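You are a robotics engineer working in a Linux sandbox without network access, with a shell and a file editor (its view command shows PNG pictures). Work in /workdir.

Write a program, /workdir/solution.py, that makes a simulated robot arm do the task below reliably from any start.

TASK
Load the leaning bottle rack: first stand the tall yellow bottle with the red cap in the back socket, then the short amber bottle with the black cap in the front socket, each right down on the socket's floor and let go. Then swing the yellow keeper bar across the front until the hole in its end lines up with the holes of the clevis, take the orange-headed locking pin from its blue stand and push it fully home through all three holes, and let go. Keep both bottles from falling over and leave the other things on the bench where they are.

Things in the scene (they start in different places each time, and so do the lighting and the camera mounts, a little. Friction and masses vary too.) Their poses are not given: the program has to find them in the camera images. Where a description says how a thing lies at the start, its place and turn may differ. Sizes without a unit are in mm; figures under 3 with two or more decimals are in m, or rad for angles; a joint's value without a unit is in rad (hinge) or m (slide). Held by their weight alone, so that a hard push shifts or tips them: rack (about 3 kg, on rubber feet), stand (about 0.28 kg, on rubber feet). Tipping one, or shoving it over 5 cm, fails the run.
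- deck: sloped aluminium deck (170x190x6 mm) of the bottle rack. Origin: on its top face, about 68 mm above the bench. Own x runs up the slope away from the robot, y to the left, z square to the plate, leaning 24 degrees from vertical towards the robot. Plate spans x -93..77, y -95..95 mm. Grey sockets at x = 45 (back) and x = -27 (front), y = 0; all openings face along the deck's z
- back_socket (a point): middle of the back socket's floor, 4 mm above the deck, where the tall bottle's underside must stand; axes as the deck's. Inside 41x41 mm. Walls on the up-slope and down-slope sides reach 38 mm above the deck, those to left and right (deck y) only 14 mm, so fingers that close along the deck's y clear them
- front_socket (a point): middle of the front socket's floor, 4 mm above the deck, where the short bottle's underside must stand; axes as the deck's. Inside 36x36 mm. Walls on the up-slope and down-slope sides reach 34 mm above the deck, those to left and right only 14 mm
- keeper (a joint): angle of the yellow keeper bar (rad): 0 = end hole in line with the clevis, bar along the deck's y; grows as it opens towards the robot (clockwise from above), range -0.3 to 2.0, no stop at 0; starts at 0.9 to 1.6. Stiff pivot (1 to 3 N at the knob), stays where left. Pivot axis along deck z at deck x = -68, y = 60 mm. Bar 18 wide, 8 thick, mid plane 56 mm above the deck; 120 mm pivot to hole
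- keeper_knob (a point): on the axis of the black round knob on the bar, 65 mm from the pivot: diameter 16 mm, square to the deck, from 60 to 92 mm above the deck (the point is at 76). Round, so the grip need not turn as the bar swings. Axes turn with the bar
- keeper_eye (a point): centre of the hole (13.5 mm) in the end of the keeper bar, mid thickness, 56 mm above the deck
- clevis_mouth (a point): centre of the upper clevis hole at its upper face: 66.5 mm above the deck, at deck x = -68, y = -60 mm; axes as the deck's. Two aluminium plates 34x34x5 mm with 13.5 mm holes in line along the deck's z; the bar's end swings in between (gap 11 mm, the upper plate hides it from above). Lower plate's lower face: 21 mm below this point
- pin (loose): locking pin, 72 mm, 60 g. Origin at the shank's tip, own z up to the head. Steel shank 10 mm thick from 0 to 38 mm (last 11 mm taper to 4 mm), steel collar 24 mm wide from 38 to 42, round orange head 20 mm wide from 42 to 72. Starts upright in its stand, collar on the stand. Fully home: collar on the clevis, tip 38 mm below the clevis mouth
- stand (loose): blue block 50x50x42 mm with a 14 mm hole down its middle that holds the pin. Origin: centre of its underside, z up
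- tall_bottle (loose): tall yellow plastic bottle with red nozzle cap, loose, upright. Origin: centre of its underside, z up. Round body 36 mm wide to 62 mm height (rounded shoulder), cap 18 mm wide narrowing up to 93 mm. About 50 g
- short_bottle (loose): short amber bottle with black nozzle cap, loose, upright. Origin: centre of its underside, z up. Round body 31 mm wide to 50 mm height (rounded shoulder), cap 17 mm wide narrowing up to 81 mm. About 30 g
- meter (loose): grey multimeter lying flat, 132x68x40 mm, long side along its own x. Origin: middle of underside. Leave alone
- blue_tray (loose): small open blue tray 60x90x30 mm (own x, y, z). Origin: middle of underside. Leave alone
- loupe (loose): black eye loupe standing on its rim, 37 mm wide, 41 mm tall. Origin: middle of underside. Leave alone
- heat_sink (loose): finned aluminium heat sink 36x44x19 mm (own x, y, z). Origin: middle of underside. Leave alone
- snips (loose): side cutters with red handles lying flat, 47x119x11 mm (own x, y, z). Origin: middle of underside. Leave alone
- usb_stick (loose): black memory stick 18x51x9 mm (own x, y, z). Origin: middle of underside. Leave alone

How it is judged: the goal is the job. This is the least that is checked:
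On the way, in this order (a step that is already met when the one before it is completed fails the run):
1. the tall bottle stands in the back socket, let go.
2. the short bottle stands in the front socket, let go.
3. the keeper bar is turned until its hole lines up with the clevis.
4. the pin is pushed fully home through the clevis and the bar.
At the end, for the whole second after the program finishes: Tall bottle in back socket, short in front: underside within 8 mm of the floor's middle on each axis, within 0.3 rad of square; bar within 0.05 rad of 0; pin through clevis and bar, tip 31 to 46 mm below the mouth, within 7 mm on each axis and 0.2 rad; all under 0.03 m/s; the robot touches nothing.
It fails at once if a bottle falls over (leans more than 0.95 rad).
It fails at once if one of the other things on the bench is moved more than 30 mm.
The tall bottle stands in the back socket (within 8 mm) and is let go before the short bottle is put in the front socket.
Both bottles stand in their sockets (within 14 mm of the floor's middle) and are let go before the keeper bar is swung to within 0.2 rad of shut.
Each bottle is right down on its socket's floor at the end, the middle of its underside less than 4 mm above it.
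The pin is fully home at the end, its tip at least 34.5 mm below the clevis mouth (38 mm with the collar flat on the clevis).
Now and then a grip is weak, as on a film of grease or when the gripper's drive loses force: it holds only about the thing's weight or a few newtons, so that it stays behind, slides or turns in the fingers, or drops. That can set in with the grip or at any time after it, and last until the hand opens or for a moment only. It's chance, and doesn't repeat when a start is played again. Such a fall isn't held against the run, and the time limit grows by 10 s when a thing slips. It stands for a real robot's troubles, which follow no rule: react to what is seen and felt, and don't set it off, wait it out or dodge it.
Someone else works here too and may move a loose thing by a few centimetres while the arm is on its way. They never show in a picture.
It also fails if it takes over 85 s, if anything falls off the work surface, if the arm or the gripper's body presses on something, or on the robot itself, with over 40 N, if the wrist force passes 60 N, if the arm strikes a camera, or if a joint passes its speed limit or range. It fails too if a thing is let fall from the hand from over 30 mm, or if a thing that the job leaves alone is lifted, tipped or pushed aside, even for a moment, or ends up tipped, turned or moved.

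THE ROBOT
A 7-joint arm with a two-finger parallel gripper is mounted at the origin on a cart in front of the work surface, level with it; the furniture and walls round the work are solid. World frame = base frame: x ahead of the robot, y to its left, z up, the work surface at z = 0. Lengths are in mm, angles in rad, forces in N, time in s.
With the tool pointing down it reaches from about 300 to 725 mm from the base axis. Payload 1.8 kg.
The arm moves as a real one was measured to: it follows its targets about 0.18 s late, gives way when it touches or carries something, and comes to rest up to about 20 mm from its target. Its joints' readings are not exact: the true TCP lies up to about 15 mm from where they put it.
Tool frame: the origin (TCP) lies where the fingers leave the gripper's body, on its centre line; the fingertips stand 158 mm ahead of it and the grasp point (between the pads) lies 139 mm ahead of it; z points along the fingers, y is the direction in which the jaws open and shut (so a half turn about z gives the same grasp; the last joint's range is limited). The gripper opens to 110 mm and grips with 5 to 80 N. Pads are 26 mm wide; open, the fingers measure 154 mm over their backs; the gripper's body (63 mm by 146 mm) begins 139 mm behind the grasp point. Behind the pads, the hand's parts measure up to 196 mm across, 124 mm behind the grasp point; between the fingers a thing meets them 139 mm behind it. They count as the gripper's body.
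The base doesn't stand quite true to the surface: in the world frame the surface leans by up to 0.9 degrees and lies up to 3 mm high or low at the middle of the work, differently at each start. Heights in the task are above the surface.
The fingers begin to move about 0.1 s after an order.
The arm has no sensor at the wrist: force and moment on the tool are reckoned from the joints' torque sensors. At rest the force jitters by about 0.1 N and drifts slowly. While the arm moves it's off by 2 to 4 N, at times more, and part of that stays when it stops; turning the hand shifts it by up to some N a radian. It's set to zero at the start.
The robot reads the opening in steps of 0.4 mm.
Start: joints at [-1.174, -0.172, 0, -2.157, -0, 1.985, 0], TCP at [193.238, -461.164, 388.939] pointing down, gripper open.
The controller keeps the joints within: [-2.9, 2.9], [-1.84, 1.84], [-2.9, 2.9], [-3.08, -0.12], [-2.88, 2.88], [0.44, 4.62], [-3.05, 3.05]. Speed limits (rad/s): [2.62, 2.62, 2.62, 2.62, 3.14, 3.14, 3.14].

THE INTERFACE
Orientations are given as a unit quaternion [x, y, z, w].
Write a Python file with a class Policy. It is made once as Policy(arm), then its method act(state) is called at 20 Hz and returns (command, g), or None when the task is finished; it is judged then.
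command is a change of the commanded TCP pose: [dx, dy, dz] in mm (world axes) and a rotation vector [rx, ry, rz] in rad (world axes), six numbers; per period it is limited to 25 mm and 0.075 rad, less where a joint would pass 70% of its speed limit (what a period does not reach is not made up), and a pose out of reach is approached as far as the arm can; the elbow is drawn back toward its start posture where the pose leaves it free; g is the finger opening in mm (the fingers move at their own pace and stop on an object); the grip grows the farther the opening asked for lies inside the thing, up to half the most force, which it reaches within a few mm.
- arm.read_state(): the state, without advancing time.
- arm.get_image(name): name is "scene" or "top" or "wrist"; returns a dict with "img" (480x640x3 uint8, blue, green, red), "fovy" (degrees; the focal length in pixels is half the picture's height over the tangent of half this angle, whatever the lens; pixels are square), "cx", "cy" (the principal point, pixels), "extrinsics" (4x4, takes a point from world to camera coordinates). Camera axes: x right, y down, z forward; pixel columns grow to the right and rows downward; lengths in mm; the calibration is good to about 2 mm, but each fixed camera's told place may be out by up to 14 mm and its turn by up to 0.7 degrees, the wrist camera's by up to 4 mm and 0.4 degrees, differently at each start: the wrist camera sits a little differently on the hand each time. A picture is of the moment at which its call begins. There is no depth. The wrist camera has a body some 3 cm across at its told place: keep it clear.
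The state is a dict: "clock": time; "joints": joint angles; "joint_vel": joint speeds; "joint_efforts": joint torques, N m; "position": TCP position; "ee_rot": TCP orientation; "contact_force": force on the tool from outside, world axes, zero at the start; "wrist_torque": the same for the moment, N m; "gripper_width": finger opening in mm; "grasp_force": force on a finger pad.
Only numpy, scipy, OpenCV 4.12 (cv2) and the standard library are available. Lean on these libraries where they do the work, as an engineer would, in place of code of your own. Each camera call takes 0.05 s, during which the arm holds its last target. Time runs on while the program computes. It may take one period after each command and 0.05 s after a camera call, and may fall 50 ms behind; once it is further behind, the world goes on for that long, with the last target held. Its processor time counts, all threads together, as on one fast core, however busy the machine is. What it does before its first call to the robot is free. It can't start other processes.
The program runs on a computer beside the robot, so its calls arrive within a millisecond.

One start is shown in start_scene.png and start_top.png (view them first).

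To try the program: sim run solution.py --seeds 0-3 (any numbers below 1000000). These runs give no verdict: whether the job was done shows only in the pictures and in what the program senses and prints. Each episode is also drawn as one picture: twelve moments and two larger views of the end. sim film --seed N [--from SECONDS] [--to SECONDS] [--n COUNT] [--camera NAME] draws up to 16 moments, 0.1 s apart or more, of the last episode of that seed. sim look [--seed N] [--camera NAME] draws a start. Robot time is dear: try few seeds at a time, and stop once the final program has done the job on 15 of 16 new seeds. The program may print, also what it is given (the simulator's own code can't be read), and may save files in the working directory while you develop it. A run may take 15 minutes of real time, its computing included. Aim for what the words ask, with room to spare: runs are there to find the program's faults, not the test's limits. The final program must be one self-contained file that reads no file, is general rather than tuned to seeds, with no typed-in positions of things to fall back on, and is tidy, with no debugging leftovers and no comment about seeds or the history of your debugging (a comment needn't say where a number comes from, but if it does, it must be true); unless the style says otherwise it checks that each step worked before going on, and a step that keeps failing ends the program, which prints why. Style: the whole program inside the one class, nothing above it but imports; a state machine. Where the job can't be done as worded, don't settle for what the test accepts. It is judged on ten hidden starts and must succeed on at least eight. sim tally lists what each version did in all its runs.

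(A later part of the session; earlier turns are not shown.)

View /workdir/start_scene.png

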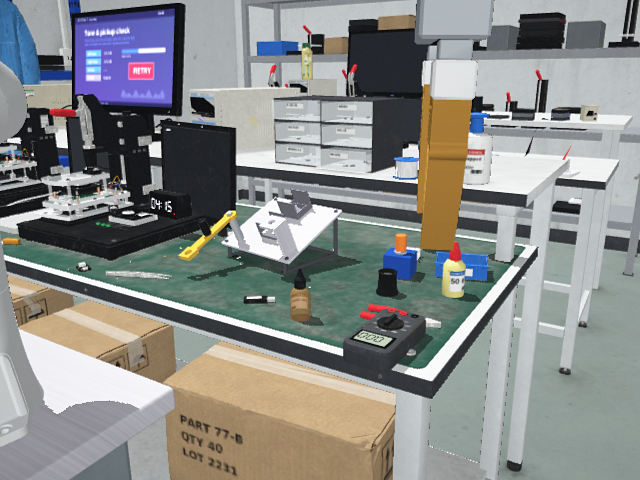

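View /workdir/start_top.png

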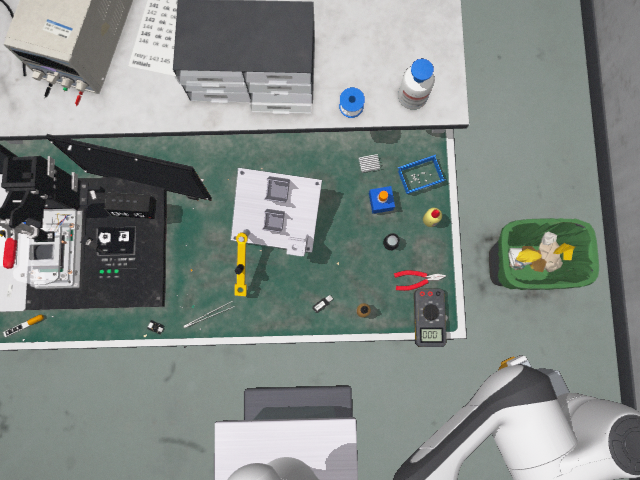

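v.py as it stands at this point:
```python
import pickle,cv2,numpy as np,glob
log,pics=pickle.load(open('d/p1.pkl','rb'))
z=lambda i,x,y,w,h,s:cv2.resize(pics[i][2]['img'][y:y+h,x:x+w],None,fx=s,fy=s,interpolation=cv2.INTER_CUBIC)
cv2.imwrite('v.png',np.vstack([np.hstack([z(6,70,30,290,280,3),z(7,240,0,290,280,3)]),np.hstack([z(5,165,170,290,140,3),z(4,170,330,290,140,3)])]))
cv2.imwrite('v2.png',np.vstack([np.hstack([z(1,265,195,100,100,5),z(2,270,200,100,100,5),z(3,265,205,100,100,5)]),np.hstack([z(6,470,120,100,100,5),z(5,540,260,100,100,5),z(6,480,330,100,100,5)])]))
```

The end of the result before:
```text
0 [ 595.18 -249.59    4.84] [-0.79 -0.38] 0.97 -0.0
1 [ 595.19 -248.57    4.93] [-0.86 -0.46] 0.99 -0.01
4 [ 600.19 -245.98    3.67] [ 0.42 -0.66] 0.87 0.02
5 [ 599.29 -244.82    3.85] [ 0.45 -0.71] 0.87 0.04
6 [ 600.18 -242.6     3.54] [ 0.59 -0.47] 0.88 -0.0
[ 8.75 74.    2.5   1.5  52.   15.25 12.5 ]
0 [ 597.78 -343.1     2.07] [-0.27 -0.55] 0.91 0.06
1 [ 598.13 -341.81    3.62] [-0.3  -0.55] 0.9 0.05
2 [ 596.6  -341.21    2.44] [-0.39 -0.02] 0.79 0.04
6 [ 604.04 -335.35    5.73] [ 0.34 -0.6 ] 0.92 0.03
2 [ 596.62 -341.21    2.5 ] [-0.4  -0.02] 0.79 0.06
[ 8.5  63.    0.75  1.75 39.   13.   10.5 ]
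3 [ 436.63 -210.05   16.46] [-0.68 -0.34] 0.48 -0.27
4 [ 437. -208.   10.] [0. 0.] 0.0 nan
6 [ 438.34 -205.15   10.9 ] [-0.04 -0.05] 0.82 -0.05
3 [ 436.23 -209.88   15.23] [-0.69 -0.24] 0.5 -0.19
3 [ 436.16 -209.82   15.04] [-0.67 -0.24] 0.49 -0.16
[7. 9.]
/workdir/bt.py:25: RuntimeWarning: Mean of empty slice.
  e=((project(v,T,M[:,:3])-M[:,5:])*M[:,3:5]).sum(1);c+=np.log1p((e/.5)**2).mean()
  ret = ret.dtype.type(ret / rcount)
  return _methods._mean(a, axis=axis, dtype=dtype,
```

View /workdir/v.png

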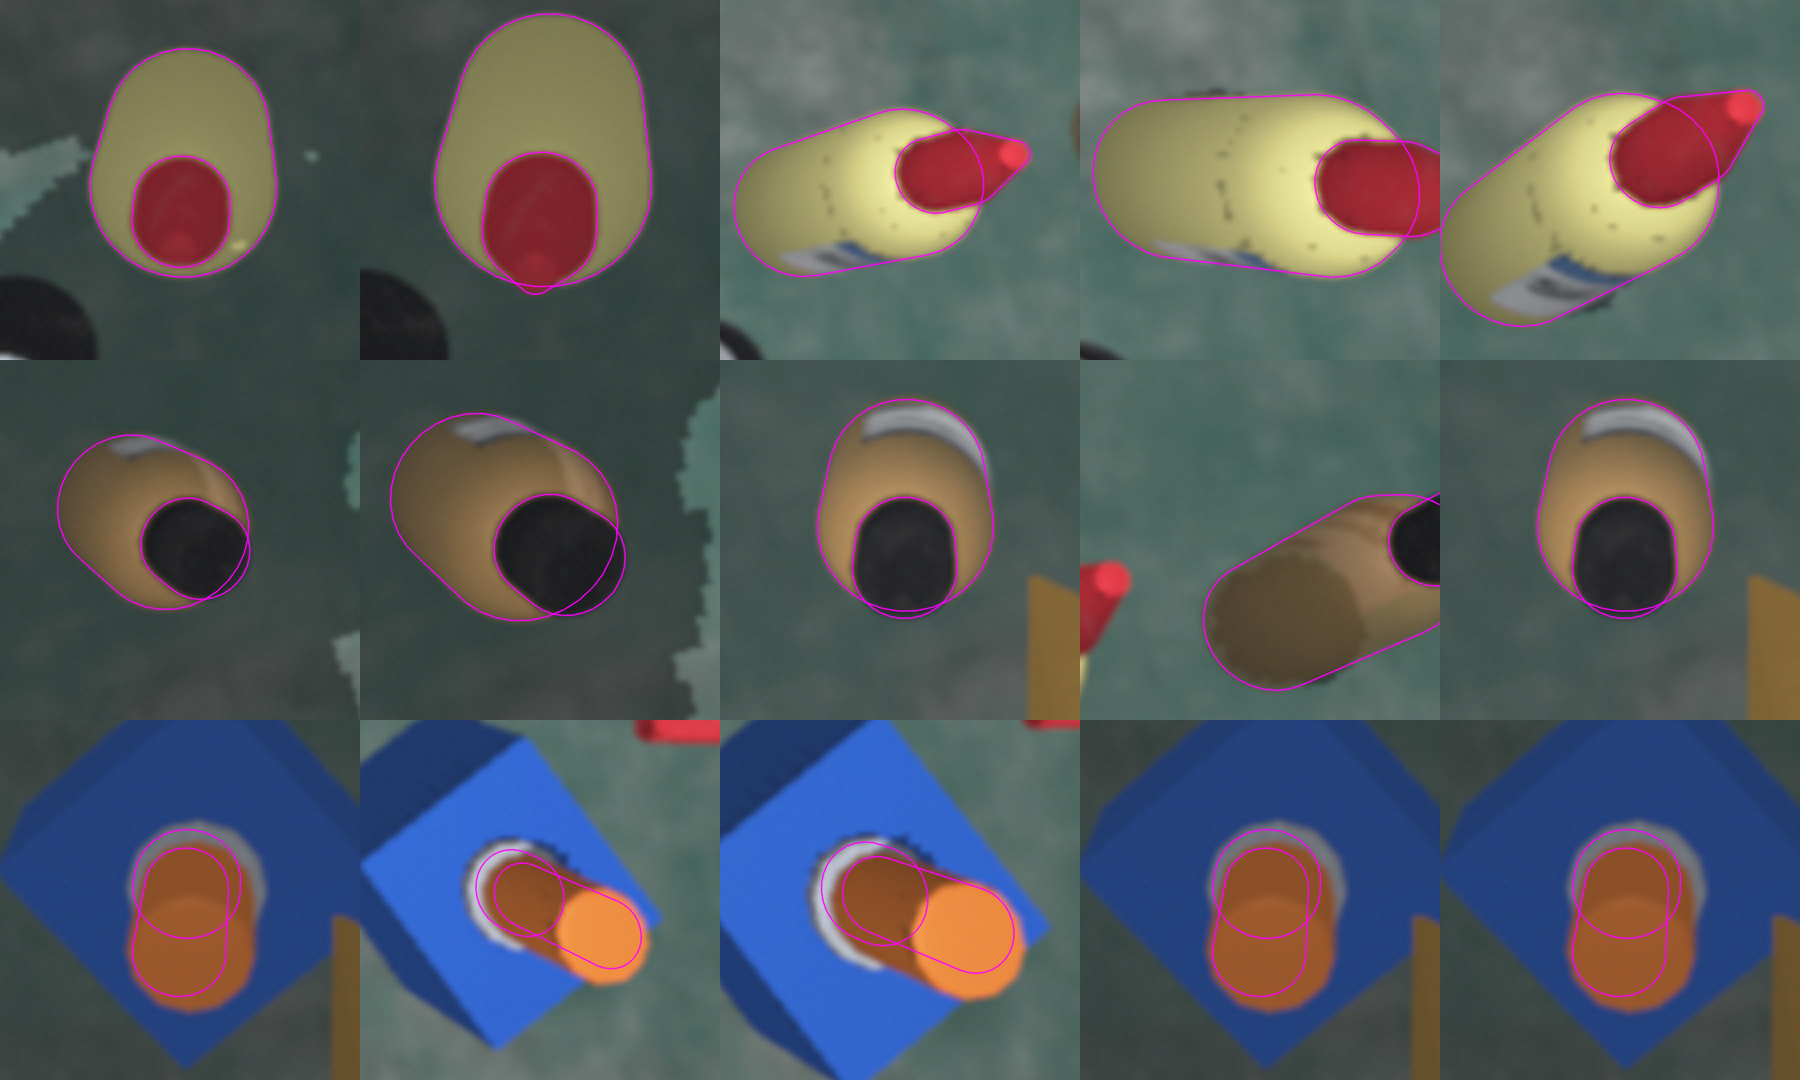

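```bash
cd /workdir; cat > solution.py <<'E'
from collections import Counter, deque
from types import SimpleNamespace

import cv2
import numpy as np
from scipy.optimize import least_squares
from scipy.spatial.transform import Rotation


class Policy:
    """Loads the leaning rack with two bottles, shuts its keeper bar and pins it.

    A state machine: each state is a generator that yields once per control period and
    returns the name of the next state. Things are found roughly by the top camera, then
    exactly by fitting the outlines of their known shapes to the wrist camera's picture.

    Poses are 4x4 matrices, in mm and rad. The "hand" frame lies midway between the
    fingertips, with z back along the fingers, y along the jaws and x towards the camera.
    """

    PERIOD = 0.05
    FINGER_LENGTH = 158.0
    DECK_HEIGHT = 68.0
    DECK_LEAN = np.radians(24)
    PIVOT = (-68.0, 60.0, 0.0)
    KNOB_RADIUS = 65.0
    TRAVEL_HEIGHT = 140.0
    MAX_TRIES = 4

    # HSV bounds; a hue above 180 wraps round.
    COLOURS = {
        "finger": ((10, 105, 30), (24, 255, 255)),
        "lemon": ((22, 60, 50), (40, 175, 255)),
        "red": ((168, 130, 50), (186, 255, 255)),
        "amber": ((9, 70, 40), (23, 200, 255)),
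        "black": ((0, 0, 0), (180, 255, 58)),
        "orange": ((6, 150, 60), (17, 255, 255)),
        "yellow": ((19, 130, 70), (32, 255, 255)),
        "white": ((0, 0, 90), (180, 38, 255)),
        "steel": ((0, 0, 60), (180, 70, 255)),
    }
    CLUTTER = (((0, 0, 0), (180, 255, 42)), ((0, 0, 175), (180, 40, 255)),
               ((100, 110, 40), (130, 255, 255)), ((0, 70, 50), (40, 255, 255)))

    def __init__(self, arm):
        cv2.setNumThreads(1)
        self.arm = arm
        self.tcp_to_hand = self.pose((0, 0, self.FINGER_LENGTH), (np.pi, 0, 0))

        # A shape is a list of (convex point cloud, colour), nearest the camera first; a part
        # without a colour only hides others. grip: height of the fingertips on the thing;
        # seat: its origin on the deck when home; entry: height over the seat where it is first guided.
        self.tall = SimpleNamespace(
            name="tall bottle", width=36, height=93, colour="lemon", middle=40, base=0,
            grip=24, opening=58, seat=(45, 0, 4), entry=34, push=6,
            shape=[(self.lathe((9, 62), (8.8, 74), (2.5, 93)), "red"),
                   (self.lathe((16.5, 0), (18, 1.5), (18, 52), (15.3, 57), (12.5, 60), (9, 62)), "lemon")])
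        self.short = SimpleNamespace(
            name="short bottle", width=31, height=81, colour="amber", middle=28, base=0,
            grip=19, opening=53, seat=(-27, 0, 4), entry=30, push=6,
            shape=[(self.lathe((8.5, 50), (8.5, 63), (1.2, 81)), "black"),
                   (self.lathe((14, 0), (15.5, 1.5), (15.5, 40), (13, 45), (10.5, 48), (8.5, 50)), "amber")])
        self.pin = SimpleNamespace(
            name="pin", width=20, height=72, colour="orange", middle=57, base=4,
            grip=49, opening=44, seat=(-68, -60, 28.5), entry=38, push=12,
            shape=[(self.lathe((9.85, 42), (9.85, 72)), "orange"),
                   (self.lathe((11.8, 38), (11.8, 42)), "steel"),
                   (self.lathe((2, 0), (5, 11), (5, 38)), None)])
        self.keeper = SimpleNamespace(
            name="keeper", angle=0.0,
            shape=[(self.lathe((8, 60), (8, 92)) + (0, -self.KNOB_RADIUS, 0), "black"),
                   (self.lathe((12.5, 52), (12.5, 63)), None),
                   (self.box((-12, 12), (-132, -108), (52, 60)), None),
                   (self.box((-9, 9), (-110, 0), (52, 60)), "yellow")])
        self.clevis = self.box((-85, -51), (-83, -43), (45.5, 66.5))
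        self.plate = self.box((-93, 77), (-95, 95), (-6, 0))

        self.jobs = deque([self.tall, self.short, self.keeper, self.pin])
        self.loaded = []
        self.tries = Counter()
        self.mount = np.eye(4)       # correction of the wrist camera's told pose
        self.deck = None             # rack's deck in the world
        self.bench = 0.0             # height of the bench as the arm reckons it
        self.spot = None             # thing to be picked, in the world
        self.hold = None             # thing being carried, in the hand
        self.yaw = 0.0

        self.state = self.hand = self.ref = self.sent = self.trail = None
        self.bias = np.zeros(6)
        self.free = np.eye(6)        # directions in which the servo works off its error
        self.lag_error = np.zeros(6)
        self.clock = 0.0
        self.opening = 110.0
        self.machine = self.run()

    # ------------------------------------------------------------------ state machine

    def act(self, state):
        self.sense(state)
        if self.ref is None:
            self.ref, self.sent = self.hand, self.hand
            self.trail = deque([self.hand] * 6, maxlen=6)
        try:
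            next(self.machine)
        except StopIteration:
            return None
        return self.servo(), self.opening

    def run(self):
        states = {s.__name__: s for s in (
            self.survey, self.find, self.approach, self.grasp, self.lift, self.carry, self.align,
            self.insert, self.release, self.inspect, self.reach_knob, self.swing, self.check_keeper)}
        name = "survey"
        while name in states:
            self.free = np.eye(6)
            name = yield from states[name]()
        print("Rack loaded and locked." if name == "done" else "Stopped with the job unfinished.")

    @property
    def job(self):
        return self.jobs[0]

    def retry(self, state, why):
        """Name the state to go on with after a failed step, unless it has failed too often."""
        self.tries[self.job.name, why] += 1
        if self.tries[self.job.name, why] >= self.MAX_TRIES:
            print(f"Giving up on the {self.job.name}: {why}, {self.MAX_TRIES} times.")
            return "failed"
        print(f"{self.clock:.1f} s, {self.job.name}: {why}; trying again.")
        return state

    def next_job(self):
        self.jobs.popleft()
        if not self.jobs:
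            return "done"
        return "reach_knob" if self.job is self.keeper else "find"

    def survey(self):
        """Calibrate the wrist camera on the fingers and find the rack from above."""
        yield
        if not self.calibrate(self.look("wrist")):
            return self.retry("survey", "the fingers are not clear in the wrist picture")
        if not self.find_rack(self.look("top")):
            return self.retry("survey", "the rack is not seen from above")
        return "find"

    def find(self):
        """Find the next thing from above and choose the way to turn the jaws."""
        yield
        view = self.look("top")
        self.spot = self.locate(view)
        if self.spot is None:
            yield from self.stand_aside()
            return self.retry("find", "not seen from above")
        self.yaw = self.choose_yaw(view, self.bearing(self.spot))
        return "approach"

    def approach(self):
        """Hover over the thing and find it exactly."""
        self.opening = 100.0
        hover = self.pose((*self.spot[:2, 3], self.TRAVEL_HEIGHT), (0, 0, self.yaw))
        yield from self.move(self.raised(), hover)
        yield from self.wait(0.2)
        view = self.look("wrist")
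        spot = self.locate(view)
        if spot is None:
            yield from self.stand_aside()
            return self.retry("find", "not seen from the wrist")
        self.spot = spot
        self.yaw = self.choose_yaw(view, self.yaw)
        return "grasp"

    def grasp(self):
        """Lower the open fingers round the thing in stages, looking before each, and close them."""
        job = self.job
        for height, slack in ((job.height + 10, 3.0), (job.grip + 22, 2.0), (job.grip, 1.2)):
            yield from self.move(self.grasp_pose(height))
            yield from self.settle(slack)
            spot = self.track(self.look("wrist"), self.spot)
            if spot is None or np.linalg.norm((spot - self.spot)[:2, 3]) > 8:
                return self.retry("approach", "it has been moved")
            self.spot = spot
            self.opening = job.opening
        yield from self.move(self.grasp_pose(job.grip))
        yield from self.settle(1.2)
        self.bench = self.spot[2, 3] - job.base
        self.hold = self.in_hand(self.spot)
        self.free = np.zeros((6, 6))
        yield from self.jaws(job.width + 3)
        yield from self.jaws(job.width - 8)
        if not self.holding():
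            yield from self.jaws(job.opening)
            return self.retry("approach", "the fingers closed on nothing")
        return "lift"

    def lift(self):
        """Raise the thing a little and see that it comes along."""
        start = self.hold
        yield from self.move(self.pose((0, 0, 14)) @ self.ref)
        yield from self.wait(0.2)
        if self.holding() and self.see_hold(self.look("wrist")) and self.hold[2, 3] > start[2, 3] - 5:
            return "carry"
        yield from self.move(self.pose((0, 0, -14 + 0)) @ self.ref)
        yield from self.wait(0.2)
        yield from self.jaws(self.job.opening)
        self.hold = None
        return self.retry("approach", "it slipped when lifted")

    def carry(self):
        """Take the thing to above its place on the rack."""
        up = self.pose((0, 0, self.TRAVEL_HEIGHT - (self.ref @ self.hold)[2, 3])) @ self.ref
        for _ in self.move(up, self.seat_pose(100 - self.job.seat[2]), accel=900):
            if not self.holding():
                return self.dropped()
            yield
        yield from self.wait(0.2)
        return "align"

    def align(self):
        """Bring the thing over its opening, seeing it and the rack in the same pictures."""
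        job = self.job
        for height, slack in ((job.entry + 18, 2.0), (job.entry + 6, 0.8), (job.entry + 5, 0.8)):
            view = self.look("wrist")
            if not (self.holding() and self.see_hold(view)):
                return self.dropped()
            if not self.see_rack(view):
                return self.retry("align", "the rack is not clear in the wrist picture")
            yield from self.move(self.seat_pose(height))
            yield from self.settle(slack)
        return "insert"

    def insert(self):
        """Slide the thing in along the deck's normal until it bears on something."""
        job = self.job
        axis = self.deck[:3, 2]
        rest = self.state["contact_force"] @ axis
        height = self.from_seat(self.ref @ self.hold)[2]
        force = 0.0
        while height > -25 and force < job.push:
            left = self.from_seat(self.hand @ self.hold)[2]
            self.free = np.zeros((6, 6))
            if left > job.entry - 8:
                self.free[:3, :3] = np.eye(3) - np.outer(axis, axis)
            height -= self.PERIOD * (35 if job.entry - 12 > height > 3 else 20)
            self.ref = self.seat_pose(height)
            yield
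            force = self.state["contact_force"] @ axis - rest
        yield from self.wait(0.15)
        if not self.holding():
            return self.dropped()
        view = self.look("wrist")
        self.see_hold(view)
        self.see_rack(view)
        if self.from_seat(self.hand @ self.hold)[2] < 3.5:
            return "release"
        yield from self.move(self.seat_pose(job.entry + 15))
        return self.retry("align", "it stuck on the way in")

    def release(self):
        """Ease off, let go and draw back along the deck's normal."""
        self.free = np.zeros((6, 6))
        axis = self.deck[:3, 2]
        pressed = (self.hand - self.ref)[:3, 3] @ axis
        yield from self.move(self.pose(axis * max(pressed - 2, 0)) @ self.ref)
        yield from self.jaws(self.job.width + 12)
        self.hold = None
        self.free = np.eye(6)
        clear = self.job.height - self.job.grip + 20
        yield from self.move(self.pose(axis * clear) @ self.hand)
        yield from self.wait(0.15)
        return "inspect"

    def inspect(self):
        """See that the thing, now let go, is down in its place."""
        view = self.look("wrist")
        self.see_rack(view)
        spot = self.track(view, self.deck @ self.pose(self.job.seat), lean=0.06)
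        if spot is None or np.abs(self.from_seat(spot)).max() > 6:
            return self.retry("inspect", "not seen in its place")
        self.loaded.append(self.job)
        return self.next_job()

    def reach_knob(self):
        """Take hold of the keeper's knob with the jaws across the bar."""
        self.opening = 40.0
        for height in (112, 100):
            yield from self.move(self.raised(), self.knob_pose(self.keeper.angle, height))
            yield from self.wait(0.2)
            view = self.look("wrist")
            if not (self.see_rack(view) and self.see_keeper(view)):
                return self.retry("reach_knob", "the bar is not clear in the wrist picture")
        self.opening = 30.0
        yield from self.move(self.knob_pose(self.keeper.angle))
        yield from self.settle(1.5)
        self.free = np.zeros((6, 6))
        yield from self.jaws(14.5)
        if self.state["grasp_force"] < 1:
            yield from self.leave_knob()
            return self.retry("reach_knob", "the fingers missed the knob")
        return "swing"

    def swing(self):
        """Lead the knob round its arc, then trim the angle by sight."""
        for _ in range(3):
            start = self.keeper.angle
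            for share in self.ramp(0.3 + 1.7 * abs(start)):
                self.ref = self.knob_pose(start * (1 - share))
                self.free = np.eye(6)
                self.free[:3, :3] = np.outer(self.ref[:3, 1], self.ref[:3, 1])
                yield
            yield from self.settle(0.5, self.ref[:3, 1:2])
            view = self.look("wrist")
            self.see_rack(view)
            self.keeper.angle = self.knob_angle()
            if abs(self.keeper.angle) < 0.01:
                break
        yield from self.leave_knob()
        return "check_keeper"

    def check_keeper(self):
        """Look at the whole bar from above."""
        yield from self.move(self.deck @ self.pose((-105, 0, 125)))
        yield from self.wait(0.2)
        view = self.look("wrist")
        if not (self.see_rack(view) and self.see_keeper(view)):
            return self.retry("check_keeper", "the bar is not clear in the wrist picture")
        if abs(self.keeper.angle) > 0.022:
            return self.retry("reach_knob", "its hole is not in line")
        return self.next_job()

    # ------------------------------------------------------------------ steps shared by states

    def holding(self):
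        return self.state["gripper_width"] > self.job.width - 5

    def dropped(self):
        self.hold = None
        return self.retry("find", "it left the fingers")

    def stand_aside(self):
        """Swing the arm out of the top camera's view of the bench."""
        yield from self.move(self.raised(), self.pose((330, 100, 260)))
        yield from self.wait(0.2)

    def leave_knob(self):
        self.free = np.zeros((6, 6))
        yield from self.jaws(25)
        self.free = np.eye(6)
        yield from self.move(self.pose(self.deck[:3, 2] * 42) @ self.ref)

    def raised(self):
        """The present pose, drawn back along the fingers to the travel height."""
        return self.ref @ self.pose((0, 0, max(self.TRAVEL_HEIGHT - self.ref[2, 3], 0)))

    def grasp_pose(self, height):
        return self.pose((self.spot @ (0, 0, self.job.middle, 1))[:3] + (0, 0, height - self.job.middle),
                         (0, 0, self.yaw))

    def seat_pose(self, height):
        """Hand pose that puts the carried thing, square to the deck, this far over its seat."""
        return self.deck @ self.pose(np.add(self.job.seat, (0, 0, height))) @ np.linalg.inv(self.hold)

    def from_seat(self, spot):
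        return np.linalg.solve(self.deck, spot[:, 3])[:3] - self.job.seat

    def in_hand(self, spot):
        """Pose in the hand of a round thing, without its turn about its own axis."""
        local = np.linalg.solve(self.hand, spot)
        return self.pose(local[:3, 3] * (1, 0, 1), (0, np.arctan2(local[0, 2], local[2, 2]), 0))

    def bar_pose(self, angle):
        return self.pose(self.PIVOT, (0, 0, -angle))

    def knob_pose(self, angle, height=69):
        return self.deck @ self.bar_pose(angle) @ self.pose((0, -self.KNOB_RADIUS, height), (0, 0, np.pi / 2))

    def knob_angle(self):
        x, y, _ = np.linalg.solve(self.deck, self.hand @ (0, 0, 10, 1))[:3] - self.PIVOT
        return np.arctan2(-x, -y)

    @staticmethod
    def bearing(spot):
        return np.arctan2(spot[1, 3], spot[0, 3])

    # ------------------------------------------------------------------ motion

    def sense(self, state):
        self.state = state
        turn = Rotation.from_quat(state["ee_rot"]).as_rotvec()
        self.hand = self.pose(state["position"], turn) @ self.tcp_to_hand

    def servo(self):
        """Command the reference pose plus an integral term that works off sag and friction."""
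        periods = round((self.state["clock"] - self.clock) / self.PERIOD)
        self.clock = self.state["clock"]
        self.trail.extend([self.trail[-1]] * max(periods - 1, 0) + [self.ref])
        stride = self.gap(self.trail[1], self.trail[0])
        self.lag_error = self.gap(self.hand, self.shifted(self.trail[1], 0.3 * stride))
        speed = np.linalg.norm(stride * (1, 1, 1, 200, 200, 200)) / self.PERIOD
        self.bias += 0.16 / (1 + (speed / 70) ** 2) * self.free @ self.lag_error
        self.bias = np.clip(self.bias, (-30,) * 3 + (-0.08,) * 3, (30,) * 3 + (0.08,) * 3)

        sent = self.sent @ self.tcp_to_hand
        step = self.gap(sent, self.shifted(self.ref, self.bias) @ self.tcp_to_hand)
        step /= max(1, np.linalg.norm(step[:3]) / 24, np.linalg.norm(step[3:]) / 0.072)
        self.sent = self.shifted(sent, step) @ self.tcp_to_hand
        return step

    def ramp(self, seconds):
        return self.ease(np.linspace(0, 1, int(np.ceil(seconds / self.PERIOD)) + 1)[1:])

    @staticmethod
    def ease(share):
        return (1 - np.cos(np.pi * np.clip(share, 0, 1))) / 2

    def move(self, *poses, accel=1300):
        """Lead the reference through the poses in straight legs, rounding the corners."""
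        start, legs, end = self.ref, [], 0.0
        for a, b in zip((start,) + poses, poses):
            leg = self.gap(a, b)
            length, turn = np.linalg.norm(leg[:3]), np.linalg.norm(leg[3:])
            span = max(np.sqrt(5 * (length + 100 * turn) / accel), (length + 60 * turn) / 260, turn / 0.85, 0.05)
            begin = end - 0.4 * min(span, legs[-1][2]) if legs else 0.0
            legs.append((leg, begin, span))
            end = begin + span
        for time in np.arange(self.PERIOD, end + self.PERIOD, self.PERIOD):
            self.ref = start
            for leg, begin, span in legs:
                self.ref = self.shifted(self.ref, leg * self.ease((time - begin) / span))
            yield

    def wait(self, seconds):
        for _ in range(round(seconds / self.PERIOD)):
            yield

    def settle(self, slack, axes=None):
        """Wait until the hand is on its reference along the axes (by default, across the fingers)."""
        axes = self.ref[:3, :2] if axes is None else axes
        for _ in range(30):
            error = self.gap(self.hand, self.ref)[:3]
            if np.linalg.norm(error @ axes) < slack and np.linalg.norm(error) < slack + 3:
                return
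            yield

    def jaws(self, opening):
        """Order an opening and wait until the fingers are there or have stopped."""
        self.opening = opening
        yield from self.wait(0.15)
        for _ in range(15):
            before = self.state["gripper_width"]
            yield
            if abs(self.state["gripper_width"] - before) < 0.5:
                return

    # ------------------------------------------------------------------ seeing the things

    def look(self, camera):
        self.sense(self.arm.read_state())
        shot = self.arm.get_image(camera)
        view = SimpleNamespace(
            image=shot["img"], focal=240 / np.tan(np.radians(shot["fovy"]) / 2),
            centre=np.array([shot["cx"], shot["cy"]]), extrinsics=np.array(shot["extrinsics"]),
            wrist=camera == "wrist", hidden=np.zeros((480, 640), np.uint8))
        if view.wrist:
            view.extrinsics = self.mount @ view.extrinsics
            view.hidden[400:] = 1
            for finger, _ in self.fingers(self.state["gripper_width"]):
                self.paint(view.hidden, self.outline(view, self.hand, finger)[2], 5)
        return view

    @staticmethod
    def fingers(opening):
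        profile = ((-0.3, 0), (2.1, 0), (7.1, 8), (15.1, 23), (21.7, 38), (27.3, 53), (31.2, 66),
                   (37, 90), (37, 138), (-0.3, 138))
        return [(np.array([(x, side * (opening / 2 + y), z) for x in (-12.6, 12.6) for y, z in profile]), "finger")
                for side in (-1, 1)]

    def calibrate(self, view):
        """Correct the wrist camera's pose so that the open fingers appear where they are."""
        view.hidden[:] = 0
        view.hidden[440:] = view.hidden[325:, :110] = view.hidden[325:, 490:] = 1
        to_camera = view.extrinsics @ self.hand
        x, quality = self.fit(view, self.fingers(self.opening),
                              lambda x: np.linalg.solve(view.extrinsics, self.pose(x[:3], x[3:]) @ to_camera),
                              (2.5, 2.5, 2.5, 0.003, 0.003, 0.003), (14, 7, 3, 2))
        if quality > 0.6:
            self.mount = self.pose(x[:3], x[3:]) @ self.mount
        return quality > 0.6

    def find_rack(self, view):
        """Take the deck to be the pale patch of its size within reach, then find the bar on it."""
        pale = cv2.inRange(cv2.cvtColor(view.image, cv2.COLOR_BGR2HSV), (0, 0, 150), (180, 38, 255))
        pale = cv2.morphologyEx(pale, cv2.MORPH_OPEN, np.ones((5, 5), np.uint8))
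        best = 0.5
        for contour in cv2.findContours(pale, cv2.RETR_EXTERNAL, cv2.CHAIN_APPROX_SIMPLE)[0]:
            plan = self.on_plane(view, contour[:, 0], self.DECK_HEIGHT)[:, :2]
            centre, size, degrees = cv2.minAreaRect(plan.astype(np.float32))
            if not (130 < min(size) and max(size) < 240 and 350 < np.hypot(*centre) < 800):
                continue
            yaw = np.radians((degrees + 45) % 90 - 45)

            def place(x):
                return (self.pose((centre[0] + x[0], centre[1] + x[1], self.DECK_HEIGHT), (0, 0, yaw + x[2]))
                        @ self.pose(turn=(0, -self.DECK_LEAN, 0)))

            x, quality = self.fit(view, [(self.plate, "white")], place, (30, 30, 0.2), (10, 4, 2))
            if quality > best:
                best, self.deck = quality, place(x)
        if self.deck is not None:
            self.keeper.angle = self.scan_keeper(view)
        return self.deck is not None

    def scan_keeper(self, view):
        """The angle at which most of the bar's centre line falls on yellow."""
        angles = np.arange(-0.3, 2.0, 0.02)
        line = np.array([(x, -y, 60) for x in (-6, 0, 6) for y in range(20, 125, 5)])
        pixels = np.array([self.project(view, self.deck @ self.bar_pose(a), line) for a in angles])
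        hits = self.coloured(cv2.cvtColor(self.sample(view.image, pixels), cv2.COLOR_BGR2HSV), "yellow").sum(1)
        return angles[hits >= 0.9 * hits.max()].mean()

    def see_rack(self, view):
        """Refine the deck's pose on its outline."""
        shape = [(self.clevis, None)]
        shape += [(self.moved(self.bar_pose(self.keeper.angle), part), None) for part, _ in self.keeper.shape]
        shape += [(part + thing.seat, None) for thing in self.loaded for part, _ in thing.shape]
        shape += [(self.plate, "white")]
        level = self.pose(self.deck[:3, 3], (0, 0, np.arctan2(-self.deck[0, 1], self.deck[1, 1])))
        level = level @ self.pose(turn=(0, -self.DECK_LEAN, 0))
        for reaches in ((12, 4, 2), (45, 25, 10, 4, 2)):
            x, quality = self.fit(view, shape, lambda x: level @ self.pose(x[:3], x[3:]),
                                  (30, 30, 15, 0.015, 0.015, 0.05), reaches, spacing=6)
            if quality > 0.7:
                self.deck = level @ self.pose(x[:3], x[3:])
                return True
        return False

    def see_keeper(self, view):
        start = self.scan_keeper(view)
        self.paint(view.hidden, self.outline(view, self.deck, self.clevis)[2], 5)
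        x, quality = self.fit(view, self.keeper.shape, lambda x: self.deck @ self.bar_pose(start + x[0]),
                              (0.1,), (8, 3, 2))
        if quality > 0.4:
            self.keeper.angle = start + x[0]
        return quality > 0.4

    def locate(self, view):
        """Search the picture for the present job's thing, standing on the bench."""
        job = self.job
        mask = self.coloured(cv2.cvtColor(view.image, cv2.COLOR_BGR2HSV), job.colour) & (view.hidden == 0)
        _, _, stats, centres = cv2.connectedComponentsWithStats(mask.astype(np.uint8))
        base = job.base + (self.bench if view.wrist else 0)
        best, found = 0.45, None
        for area, point in zip(stats[1:, cv2.CC_STAT_AREA], self.on_plane(view, centres[1:], base + job.middle)):
            scale = view.focal / (view.extrinsics @ (*point, 1))[2]
            if not (0.2 < area / (job.width * scale) ** 2 < 3 and 280 < np.hypot(*point[:2]) < 800):
                continue
            guess = self.pose((*point[:2], base))
            x, quality = self.fit(view, job.shape, lambda x: guess @ self.pose(x), (20, 20, 8 if view.wrist else 1),
                                  (12, 5, 2) if view.wrist else (3, 2), spacing=2)
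            if quality > best:
                best, found = quality, guess @ self.pose(x)
        return found

    def track(self, view, spot, lean=0.012):
        """Refine the pose of the present job's thing, which stands at about the given pose."""
        x, quality = self.fit(view, self.job.shape, lambda x: spot @ self.pose(x[:3], (*x[3:], 0)),
                              (10, 10, 3, lean, lean), (9, 4, 2), spacing=2)
        return spot @ self.pose(x[:3], (*x[3:], 0)) if quality > 0.45 else None

    def see_hold(self, view):
        """Measure how the thing sits in the fingers, searching widely if it has slid or turned."""
        grip = self.pose((0, 0, self.job.grip + 12))

        def hold(x):
            return self.pose((x[0], x[1], x[2])) @ self.hold @ grip @ self.pose(turn=(x[3], x[4], 0)) @ np.linalg.inv(grip)

        x, quality = self.fit(view, self.job.shape, lambda x: self.hand @ hold(x),
                              (3, 1, 2, 0.005, 0.03), (6, 3, 2), spacing=2)
        if quality < 0.6:
            x, quality = max((self.fit(view, self.job.shape, lambda x: self.hand @ hold(x),
                                       (6, 1, 20, 0.005, 0.4), (12, 5, 2), (0, 0, slide, 0, turn), spacing=3)
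                              for slide in (0, -12, -24, 12) for turn in (0, -0.3, 0.3)), key=lambda fit: fit[1])
        if quality < 0.45:
            return False
        self.hold = hold(x)
        for part, _ in self.job.shape:
            self.paint(view.hidden, self.outline(view, self.hand @ self.hold, part)[2], 5)
        return True

    def choose_yaw(self, view, preferred):
        """The turn of the hand that keeps the open fingers clear of the thing's neighbours."""
        job = self.job
        if job is self.pin:
            return preferred
        hsv = cv2.cvtColor(view.image, cv2.COLOR_BGR2HSV)
        clutter = np.bitwise_or.reduce([cv2.inRange(hsv, *bounds) for bounds in self.CLUTTER])
        own = view.hidden.copy()
        for part, _ in job.shape:
            self.paint(own, self.outline(view, self.spot, part)[2], 7)
        clutter[cv2.dilate(own, np.ones((9, 9) if view.wrist else (1, 1), np.uint8)) > 0] = 0
        clutter = cv2.morphologyEx(clutter, cv2.MORPH_OPEN, np.ones((5, 5) if view.wrist else (2, 2), np.uint8))
        room = cv2.distanceTransform(~clutter, cv2.DIST_L2, 3) * (view.extrinsics @ self.spot)[2, 3] / view.focal
        points = np.array([(x, side * (job.opening / 2 + y), job.grip + z) for x in (-13, 0, 13) for side in (-1, 1)
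                           for y, z in ((0, 0), (7, 8), (15, 23), (22, 38))])
        yaws = np.r_[preferred, self.bearing(self.spot) + np.arange(-1.6, 1.61, 0.2)]
        pixels = np.array([self.project(view, self.pose(self.spot[:3, 3], (0, 0, yaw)), points) for yaw in yaws])
        clearance = np.minimum(self.sample(room, pixels).min(1), 10 if view.wrist else 25)
        return yaws[np.argmax(clearance - 4 * np.abs(yaws - preferred))]

    # ------------------------------------------------------------------ outline fitting

    def fit(self, view, shape, place, spread, reaches, start=None, spacing=4):
        """Find the parameters x for which the shape's outline at place(x) lies on edges in the picture.

        spread is the expected size of each parameter; reaches are the search distances, in
        pixels, of successive rounds. Returns x and the share of the visible outline that matched.
        """
        spread = np.array(spread, float)
        x = np.zeros(len(spread)) if start is None else np.array(start) / spread
        for reach in reaches:
            points, normals, edges, visible = self.match(view, place(x * spread), shape, reach, spacing)
            if len(points) < 8:
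                return x * spread, 0.0

            def misses(x):
                return ((self.project(view, place(x * spread), points) - edges) * normals).sum(1)

            def residuals(x):
                miss = misses(x) / max(0.5, reach / 4)
                return np.r_[np.sign(miss) * np.sqrt(np.log1p(miss ** 2)), x]

            x = least_squares(residuals, x, method="lm", xtol=1e-3, ftol=1e-3, max_nfev=60).x
        return x * spread, np.sum(np.abs(misses(x)) < 1) / visible

    def match(self, view, pose, shape, reach, spacing):
        """Pair the visible outline points of a shape with edges in the picture."""
        hidden = view.hidden.copy()
        pairs, visible = [np.zeros((0, 7))], 0
        for part, colour in shape:
            points, normals, polygon = self.outline(view, pose, part, spacing)
            pixels = self.project(view, pose, points)
            seen = ((pixels > 3) & (pixels < (636, 476))).all(1)
            seen[seen] = hidden[tuple(np.round(pixels[seen, ::-1]).astype(int).T)] == 0
            if colour and seen.any():
                offsets, found = self.find_edges(view, pixels[seen], normals[seen], colour, reach)
                pairs.append(np.c_[points[seen], normals[seen], pixels[seen] + offsets[:, None] * normals[seen]][found])
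                visible += seen.sum()
            self.paint(hidden, polygon, 3)
        pairs = np.vstack(pairs)
        return pairs[:, :3], pairs[:, 3:5], pairs[:, 5:], visible

    def find_edges(self, view, pixels, normals, colour, reach):
        """Offsets along the normals to the best edge that has the colour on its inner side only."""
        steps = np.arange(-reach - 3, reach + 4.0)
        strips = self.sample(view.image, pixels[:, None] + steps[:, None] * normals[:, None])
        hsv = cv2.cvtColor(strips, cv2.COLOR_BGR2HSV)
        inside = self.coloured(hsv, colour)
        ends = hsv[:, 1:-5, 2] > 1.3 * hsv[:, 5:-1, 2] if colour == "white" else ~inside[:, 5:-1]
        slope = np.linalg.norm(strips[:, 2:].astype(np.float32) - strips[:, :-2], axis=2)
        before, here, after = slope[:, 1:-3], slope[:, 2:-2], slope[:, 3:-1]
        peaks = (here >= before) & (here > after) & (here > 10) & inside[:, 1:-5] & ends
        score = peaks * np.sqrt(here) * np.exp(-0.5 * (steps[3:-3] / reach) ** 2)
        best = np.arange(len(score)), score.argmax(1)
        bend = np.minimum(before[best] - 2 * here[best] + after[best], -1e-3)
        return steps[3:-3][best[1]] + 0.5 * (before[best] - after[best]) / bend, score[best] > 0

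    def outline(self, view, pose, part, spacing=50):
        """Evenly spaced points of a convex part's silhouette, their outward normals, and its polygon."""
        pixels = np.clip(self.project(view, pose, part), -3000, 3000)
        ring = cv2.convexHull(pixels.astype(np.float32), returnPoints=False)[:, 0]
        ring = np.r_[ring, ring[0]]
        sides = np.diff(pixels[ring], axis=0)
        lengths = np.linalg.norm(sides, axis=1) + 1e-9
        corners = np.r_[0, np.cumsum(lengths)]
        along = np.arange(spacing / 2, corners[-1], spacing)
        side = np.searchsorted(corners, along) - 1
        share = ((along - corners[side]) / lengths[side])[:, None]
        points = part[ring[side]] * (1 - share) + part[ring[side + 1]] * share
        return points, sides[side, ::-1] * (1, -1) / lengths[side, None], pixels[ring[:-1]]

    def coloured(self, hsv, colour):
        low, high = self.COLOURS[colour]
        mask = cv2.inRange(hsv, low, high)
        if high[0] > 180:
            mask |= cv2.inRange(hsv, (0, *low[1:]), (high[0] - 180, *high[1:]))
        return mask > 0

    @staticmethod
    def paint(mask, polygon, border):
        polygon = np.round(polygon).astype(np.int32)
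        cv2.fillConvexPoly(mask, polygon, 1)
        cv2.polylines(mask, [polygon], True, 1, border)

    @staticmethod
    def sample(image, pixels):
        return cv2.remap(image, pixels.astype(np.float32), None, cv2.INTER_LINEAR, borderMode=cv2.BORDER_REPLICATE)

    # ------------------------------------------------------------------ geometry

    def project(self, view, pose, points):
        local = self.moved(view.extrinsics @ pose, points)
        return local[:, :2] / local[:, 2:] * view.focal + view.centre

    @staticmethod
    def on_plane(view, pixels, height):
        """World points at the given height that appear at the pixels."""
        camera = np.linalg.inv(view.extrinsics)
        rays = np.c_[(pixels - view.centre) / view.focal, np.ones(len(pixels))] @ camera[:3, :3].T
        return camera[:3, 3] + rays * (height - camera[2, 3]) / rays[:, 2:]

    @staticmethod
    def pose(place=(0, 0, 0), turn=(0, 0, 0)):
        pose = np.eye(4)
        pose[:3, :3] = cv2.Rodrigues(np.array(turn, float))[0]
        pose[:3, 3] = place
        return pose

    @staticmethod
    def moved(pose, points):
        return points @ pose[:3, :3].T + pose[:3, 3]

    @staticmethod
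    def gap(a, b):
        """Shift and rotation vector, in world axes, from pose a to pose b."""
        return np.r_[b[:3, 3] - a[:3, 3], Rotation.from_matrix(b[:3, :3] @ a[:3, :3].T).as_rotvec()]

    def shifted(self, pose, gap):
        result = self.pose(pose[:3, 3] + gap[:3], gap[3:])
        result[:3, :3] = result[:3, :3] @ pose[:3, :3]
        return result

    @staticmethod
    def lathe(*profile):
        """Points of a round body from its (radius, height) pairs."""
        angles = np.linspace(0, 2 * np.pi, 32, endpoint=False)
        return np.array([(r * np.cos(a), r * np.sin(a), z) for r, z in profile for a in angles])

    @staticmethod
    def box(xs, ys, zs):
        return np.array([(x, y, z) for x in xs for y in ys for z in zs], float)
E
cat > off0.py <<'E'
import pickle,glob,numpy as np,cv2,time
from solution import Policy
np.set_printoptions(precision=2,suppress=True,linewidth=200)
class Arm:
    def __init__(s,d): s.d=d
    def read_state(s): return s.d['st']
    def get_image(s,n): return s.d[n]
class P(Policy):
    def fit(s,*a,**k):
        r=super().fit(*a,**k); s.q.append(round(float(r[1]),2)); return r
for f in sorted(glob.glob('d/p0_*')):
    p=P(Arm(pickle.load(open(f,'rb'))));p.q=[];t=time.time()
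    print(p.calibrate(p.look('wrist')),np.linalg.inv(p.mount)[:3,3],p.find_rack(p.look('top')),p.deck[:3,3],round(p.keeper.angle,2),p.q,round(time.time()-t,3))
    for j in (p.tall,p.short,p.pin):
        p.q=[];p.jobs[0]=j;t=time.time();v=p.look('top');p.spot=p.locate(v)
        print('   ',j.name,None if p.spot is None else (p.spot[:3,3],round(p.choose_yaw(v,p.bearing(p.spot))-p.bearing(p.spot),2)),p.q,round(time.time()-t,3))
E
python3 off0.py
```

```text
True [-0.84 -2.37  2.8 ] True [651.47  -4.43  68.  ] 1.46 [0.98, 0.29, 0.89] 0.032
    tall bottle (array([ 599.73, -237.19,   -0.07]), np.float64(-0.4)) [0.71] 0.011
    short bottle (array([ 603.74, -330.45,   -0.01]), np.float64(-0.6)) [0.97, 0.0, 0.0] 0.011
    pin None [0.0] 0.002
True [ 0.65 -2.96  1.27] True [643.5   45.32  68.  ] 0.91 [0.97, 0.84] 0.018
    tall bottle (array([ 492.25, -132.38,   -0.09]), np.float64(0.0)) [0.75] 0.008
    short bottle (array([ 580.86, -296.64,   -0.01]), np.float64(0.8)) [0.9, 0.0] 0.009
    pin (array([ 641.05, -227.22,    3.98]), np.float64(0.0)) [0.88, 0.0] 0.005
True [ 3.55 -1.6   2.42] True [591.93  48.13  68.  ] 1.26 [0.96, 0.89] 0.018
    tall bottle (array([ 576.69, -269.38,   -0.1 ]), np.float64(-0.6)) [0.9] 0.009
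    short bottle (array([ 615.12, -199.18,   -0.01]), np.float64(0.6)) [0.93, 0.0, 0.12] 0.014
    pin None [0.0] 0.002
True [ 0.62 -0.19  4.02] True [644.34  -0.3   68.  ] 0.96 [0.96, 0.22, 0.87] 0.022
    tall bottle (array([ 552.6 , -333.08,   -0.13]), np.float64(-0.4)) [0.84] 0.009
    short bottle (array([ 412.81, -160.26,   -0.06]), np.float64(-0.2)) [0.0, 0.94, 0.0] 0.01
    pin None [0.0] 0.004
True [ 1.12  1.68 -0.21] True [628.68  44.04  68.  ] 1.51 [0.92, 0.84] 0.018
    tall bottle (array([ 561.6 , -299.09,   -0.07]), np.float64(0.0)) [0.63] 0.009
    short bottle (array([ 555.88, -180.22,   -0.01]), np.float64(0.0)) [0.94, 0.0, 0.0] 0.01
    pin None [] 0.002
True [0.12 3.01 1.85] True [626.6   41.74  68.  ] 0.9 [0.92, 0.78] 0.019
    tall bottle (array([ 510.11, -196.15,   -0.07]), np.float64(0.0)) [0.76] 0.009
    short bottle (array([ 628.09, -255.76,   -0.04]), np.float64(0.2)) [0.71, 0.0] 0.009
    pin None [0.0, 0.0] 0.004
True [-0.36 -0.92  5.27] True [648.51 -25.75  68.  ] 1.59 [0.99, 0.9] 0.017
    tall bottle (array([ 517.12, -233.69,   -0.06]), np.float64(0.0)) [0.64] 0.008
    short bottle (array([ 631.18, -227.71,    0.02]), np.float64(0.0)) [0.9, 0.27, 0.0, 0.0] 0.012
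    pin None [0.0] 0.002
True [ 2.5  -0.13  3.28] True [663.59  34.5   68.  ] 1.33 [0.95, 0.89] 0.018
    tall bottle (array([ 402.28, -198.65,   -0.11]), np.float64(0.0)) [0.78] 0.009
    short bottle (array([ 637.29, -205.2 ,    0.02]), np.float64(0.0)) [0.97, 0.0, 0.0] 0.011
    pin None [0.0, 0.0] 0.006
```

```bash
cd /workdir; cat > v.py <<'E'
import pickle,glob,numpy as np,cv2
from solution import Policy
class Arm:
    def __init__(s,d): s.d=d
    def read_state(s): return s.d['st']
    def get_image(s,n): return s.d[n]
pins=[(437,-198),(641,-227),(402,-195),(660,-225)]
for f,xy in zip(sorted(glob.glob('d/p0_*')),pins):
    p=Policy(Arm(pickle.load(open(f,'rb'))));v=p.look('top');u=p.project(v,np.eye(4),np.array([[*xy,70.]]))[0].round().astype(int)
    h=cv2.cvtColor(v.image,cv2.COLOR_BGR2HSV);print(h[u[1],u[0]-6:u[0]+7].T)
log,pics=pickle.load(open('d/p1.pkl','rb'))
for i,pts in ((3,[(313,273),(314,250),(100,370),(215,330)]),(6,[(560,388),(535,378),(525,160),(490,180),(610,150),(130,320),(200,330),(400,330)]),(2,[(318,240),(318,260),(305,245),(400,200),(420,150)])):
    h=cv2.cvtColor(pics[i][2]['img'],cv2.COLOR_BGR2HSV);print([h[y,x].tolist() for x,y in pts])
E
python3 v.py
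```

```text
[[110 122  12  17  19  19  19  19  19  19  18  14 110]
 [157  19 164 244 205 217 222 233 245 245 245 207 177]
 [221 172 190 239 247 247 247 246 246 246 245 241 124]]
[[111 144  15  17  18  17  17  17  17  17  12 109 109]
 [166  33 233 245 245 245 245 245 245 245 200 196 196]
 [215 155 222 245 245 245 245 245 245 244 222 121 122]]
[[ 12  15  18  18  18  19  18  18  18  14 125 107 107]
 [ 53 239 245 245 245 245 245 245 245 190  70 192 190]
 [110 156 244 245 245 245 245 245 245 242 163 233 234]]
[[108 112   7  19  18  19  19  18  17  17   5 108 108]
 [180 151 137 244 242 245 245 243 229 245 135 181 183]
 [228 218 196 246 247 247 246 246 246 246 236 228 227]]
[[12, 182, 154], [12, 182, 140], [18, 152, 111], [19, 146, 101]]
[[13, 184, 236], [12, 183, 138], [9, 137, 156], [28, 89, 134], [18, 111, 94], [24, 173, 232], [19, 150, 104], [19, 141, 116]]
[[17, 116, 158], [110, 19, 41], [17, 119, 163], [84, 77, 80], [90, 18, 189]]
```

```bash
cd /workdir; sed -i 's/"orange": ((6, 150, 60), (17, 255, 255))/"orange": ((6, 160, 60), (21, 255, 255))/' solution.py; python3 off0.py | grep pin
cat > dbg_tail.py <<'E'

import pickle, time as _t
Base = Policy
np.set_printoptions(precision=1, suppress=True, linewidth=200)
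class Policy(Base):
    def __init__(s, arm):
        s.views=[]; s.log=[]; s.cur=''; s.tag=None; s.lines=[]
        for n in [k for k,f in vars(Base).items() if k in STATES]:
            def mk(n):
                f=getattr(Base,n)
                def g():
                    s.cur=n; s.say('>',s.job.name,n)
                    return (yield from f(s))
                g.__name__=n; return g
            setattr(s,n,mk(n))
        super().__init__(arm)
    def say(s,*a): s.lines.append(f"{s.state['clock']:.2f} "+' '.join(str(x) for x in a))
    def look(s,c):
        v=super().look(c); v.t=s.state['clock']; v.cur=s.cur; v.fits=[]; v.hand=s.hand; v.st=s.state; v.hidden0=v.hidden.copy(); v.job=s.job.name
        v.pre=dict(deck=s.deck,hold=s.hold,spot=s.spot,angle=s.keeper.angle,bench=s.bench,loaded=[t.name for t in s.loaded]); s.views.append(v)
        if c=='top' and s.tag is None: s.tag='%04d'%(abs(v.extrinsics[:3,3].sum())*1000%10000); print('tag',s.tag)
        return v
    def fit(s,view,shape,place,*a,**k):
        x,q=super().fit(view,shape,place,*a,**k); view.fits.append((shape,place(x),q)); return x,q
    def see_rack(s,v):
        r=super().see_rack(v); s.say('  rack',r,s.deck[:3,3],'q%.2f'%v.fits[-1][2], '' if s.hold is None else s.from_seat(s.hand@s.hold)); return r
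    def see_hold(s,v,*a,**k):
        n=len(v.fits); r=super().see_hold(v,*a,**k); s.say('  hold',r,s.hold[:3,3],'pitch%.1f'%np.degrees(np.arctan2(s.hold[0,2],s.hold[2,2])),'q%.2f'%max(f[2] for f in v.fits[n:]),len(v.fits)-n,'w%.1f f%.1f'%(s.state['gripper_width'],s.state['grasp_force'])); return r
    def see_keeper(s,v):
        r=super().see_keeper(v); s.say('  keeper',r,'%.3f'%s.keeper.angle,'q%.2f'%v.fits[-1][2]); return r
    def track(s,v,*a,**k):
        r=super().track(v,*a,**k); s.say('  track',None if r is None else (r[:3,3],np.linalg.solve(s.hand,r)[:3,3],s.from_seat(r) if s.cur=='inspect' else ''),'q%.2f'%v.fits[-1][2]); return r
    def locate(s,v,*a,**k):
        r=super().locate(v,*a,**k); s.say('  locate',None if r is None else (r[:3,3],r[:3,2]),[round(float(f[2]),2) for f in v.fits]); return r
    def retry(s,st,why):
        s.say('RETRY',why); return super().retry(st,why)
    def dump(s):
        for v in s.views: v.hidden=None
        pickle.dump((s.views,s.log,s.lines),open(f'/workdir/d/r{s.tag}.pkl','wb')); open(f'/workdir/d/r{s.tag}.txt','w').write('\n'.join(s.lines)+'\n')
    def act(s,st):
        try: r=super().act(st)
        except Exception:
            s.dump(); raise
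        s.log.append((st,s.hand,s.ref,s.bias.copy(),s.lag_error,s.cur,s.opening,s.deck,s.hold,s.job.name if s.jobs else ''))
        if r is None: s.dump()
        elif len(s.log)%20==0 and s.tag: open(f'/workdir/d/r{s.tag}.txt','w').write('\n'.join(s.lines)+'\n')
        return r
E
cat > mk.sh <<'E'
#!/bin/bash
cd /workdir; (cat solution.py; python3 - <<'P'
import re
s=open('solution.py').read();m=re.search(r'for s in \((.*?)\)\}',s,re.S).group(1)
print('STATES=',re.findall(r'self\.(\w+)',m))
P
cat dbg_tail.py) > dev.py
E
cat > show.py <<'E'
import sys,pickle,cv2,numpy as np
from solution import Policy
p=Policy(None);views,log,lines=pickle.load(open(f'd/r{sys.argv[1]}.pkl','rb'));t0,t1=float(sys.argv[2]),float(sys.argv[3]);full=len(sys.argv)>4
ims=[]
for v in views:
    if t0<=v.t<=t1:
        S=2;im=cv2.resize(v.image,None,fx=S,fy=S,interpolation=cv2.INTER_CUBIC);best={}
        for sh,T,q in v.fits:
            k=(len(sh),sh[-1][1],sh[0][1])
            if k not in best or q>=best[k][2]: best[k]=(sh,T,q)
        for sh,T,q in best.values():
            for P,c in sh: cv2.polylines(im,[np.round(((p.outline(v,T,P)[2]+.5)*S-.5)*16).astype(np.int32)],True,(255,0,255),1,cv2.LINE_AA,4)
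        im=cv2.resize(im,(600,450),interpolation=cv2.INTER_AREA) if full else im[300:750,330:930].copy()
        cv2.putText(im,f'{v.t:.1f} {v.cur} '+' '.join('%.2f'%b[2] for b in best.values()),(5,20),0,.6,(0,255,255),2);ims.append(im)
ims=ims[:12]
while len(ims)%3: ims.append(ims[0]*0)
cv2.imwrite('v.png',np.vstack([np.hstack(ims[i:i+3]) for i in range(0,len(ims),3)]))
E
cat > tr.py <<'E'
import sys,pickle,numpy as np
from solution import Policy
np.set_printoptions(precision=1,suppress=True,linewidth=220,sign=' ',floatmode='fixed')
views,log,lines=pickle.load(open(f'd/r{sys.argv[1]}.pkl','rb'));t0,t1=float(sys.argv[2]),float(sys.argv[3]);k=int(sys.argv[4]) if len(sys.argv)>4 else 1
for st,h,r,b,e,cur,o,deck,hold,job in log[::k]:
    if t0<=st['clock']<=t1:
        R=r[:3,:3].T
        print('%.2f'%st['clock'],cur[:7],'pos',h[:3,3] if h[2,2]>.98 else np.linalg.solve(deck,h)[:3,3],'err',R@e[:3],np.degrees(R@e[3:]),'bias',R@b[:3],'F',R@st['contact_force'],'w %.1f %.1f f %.1f'%(o,st['gripper_width'],st['grasp_force']))
E
chmod +x mk.sh; ./mk.sh; sim run dev.py --seeds 0; cat d/r*.txt
```

```text
    pin (array([ 437.14, -199.69,    4.02]), np.float64(0.0)) [1.0, 0.38, 0.37] 0.012
    pin (array([ 641.09, -227.12,    3.99]), np.float64(0.0)) [0.94, 0.35, 0.0] 0.01
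    pin (array([ 401.96, -193.34,    3.99]), np.float64(0.0)) [1.0, 0.32, 0.53] 0.011
    pin (array([ 658.15, -224.27,    3.97]), np.float64(0.0)) [1.0, 0.35] 0.01
    pin (array([ 431.23, -198.58,    4.  ]), np.float64(0.0)) [1.0, 0.38, 0.47] 0.011
    pin (array([ 553.32, -310.07,    3.97]), np.float64(0.0)) [0.94, 0.3] 0.008
    pin (array([ 558.11, -363.04,    4.  ]), np.float64(0.0)) [0.82, 0.33] 0.007
    pin (array([ 564.83, -335.73,    4.  ]), np.float64(0.0)) [0.94, 0.27, 0.44] 0.013
seed 0: ran (17.5 s)
  peaks (forces smoothed over 0.04 s; joint_speed as a share of its limit): {'wrist_N': 5.48, 'joint_speed': 0.25}
  printed:
    tag 0511
    Stopped with the job unfinished.
seed 0 drawn, picture: /workdir/pics/film_10_0.png
1 run
0.00 > tall bottle survey
0.10 > tall bottle find
0.20   locate (array([ 599.7, -237.2,   -0.1]), array([0., 0., 1.])) [0.71]
0.20 > tall bottle approach
2.40   locate (array([ 595.3, -248.9,    6.1]), array([0., 0., 1.])) [0.89]
2.40 > tall bottle grasp
3.25   track (array([ 594.7, -248.6,    3.7]), array([   0.9,    3.9, -104.6]), '') q0.95
4.40   track (array([ 595.1, -246.5,    2.9]), array([ -1.1,   1.3, -42.5]), '') q0.99
5.15   track (array([ 595.1, -246.3,    3.5]), array([  0.8,  -0.2, -27.4]), '') q0.97
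5.80 > tall bottle lift
6.25   hold True [  0.1   0.2 -23.9] pitch-1.3 q0.97 1 w32.9 f40.0
6.25 > tall bottle carry
8.35 > tall bottle align
8.35   hold True [ -0.4   0.1 -24.6] pitch-1.1 q0.98 1 w32.9 f40.0
8.35   rack True [648.6 -12.1  73.1] q0.95 [-1.7 15.7 93.9]
10.30   hold True [ -0.4   0.2 -24.8] pitch-1.2 q0.95 1 w32.9 f40.0
10.30   rack True [648.  -10.7  73. ] q0.99 [ 2.2  0.3 49.9]
11.20   hold True [ -0.3   0.1 -24.5] pitch-1.2 q0.97 1 w32.9 f40.0
11.20   rack True [647.8 -10.7  72.8] q0.97 [ 0.7 -0.8 38.8]
12.70 > tall bottle insert
14.70   hold True [ -0.3   0.2 -24.1] pitch-1.2 q0.79 1 w32.9 f40.0
14.70   rack True [647.3 -10.1  72.5] q1.00 [-1.8  0.4  0.8]
14.70 > tall bottle release
15.95 > tall bottle inspect
15.95   rack True [648.1 -11.8  73. ] q1.00 
15.95   track (array([684.7, -17.9,  92.4]), array([ -22. ,   -4. , -109.9]), array([-3.2,  1.2, -1.5])) q0.83
```

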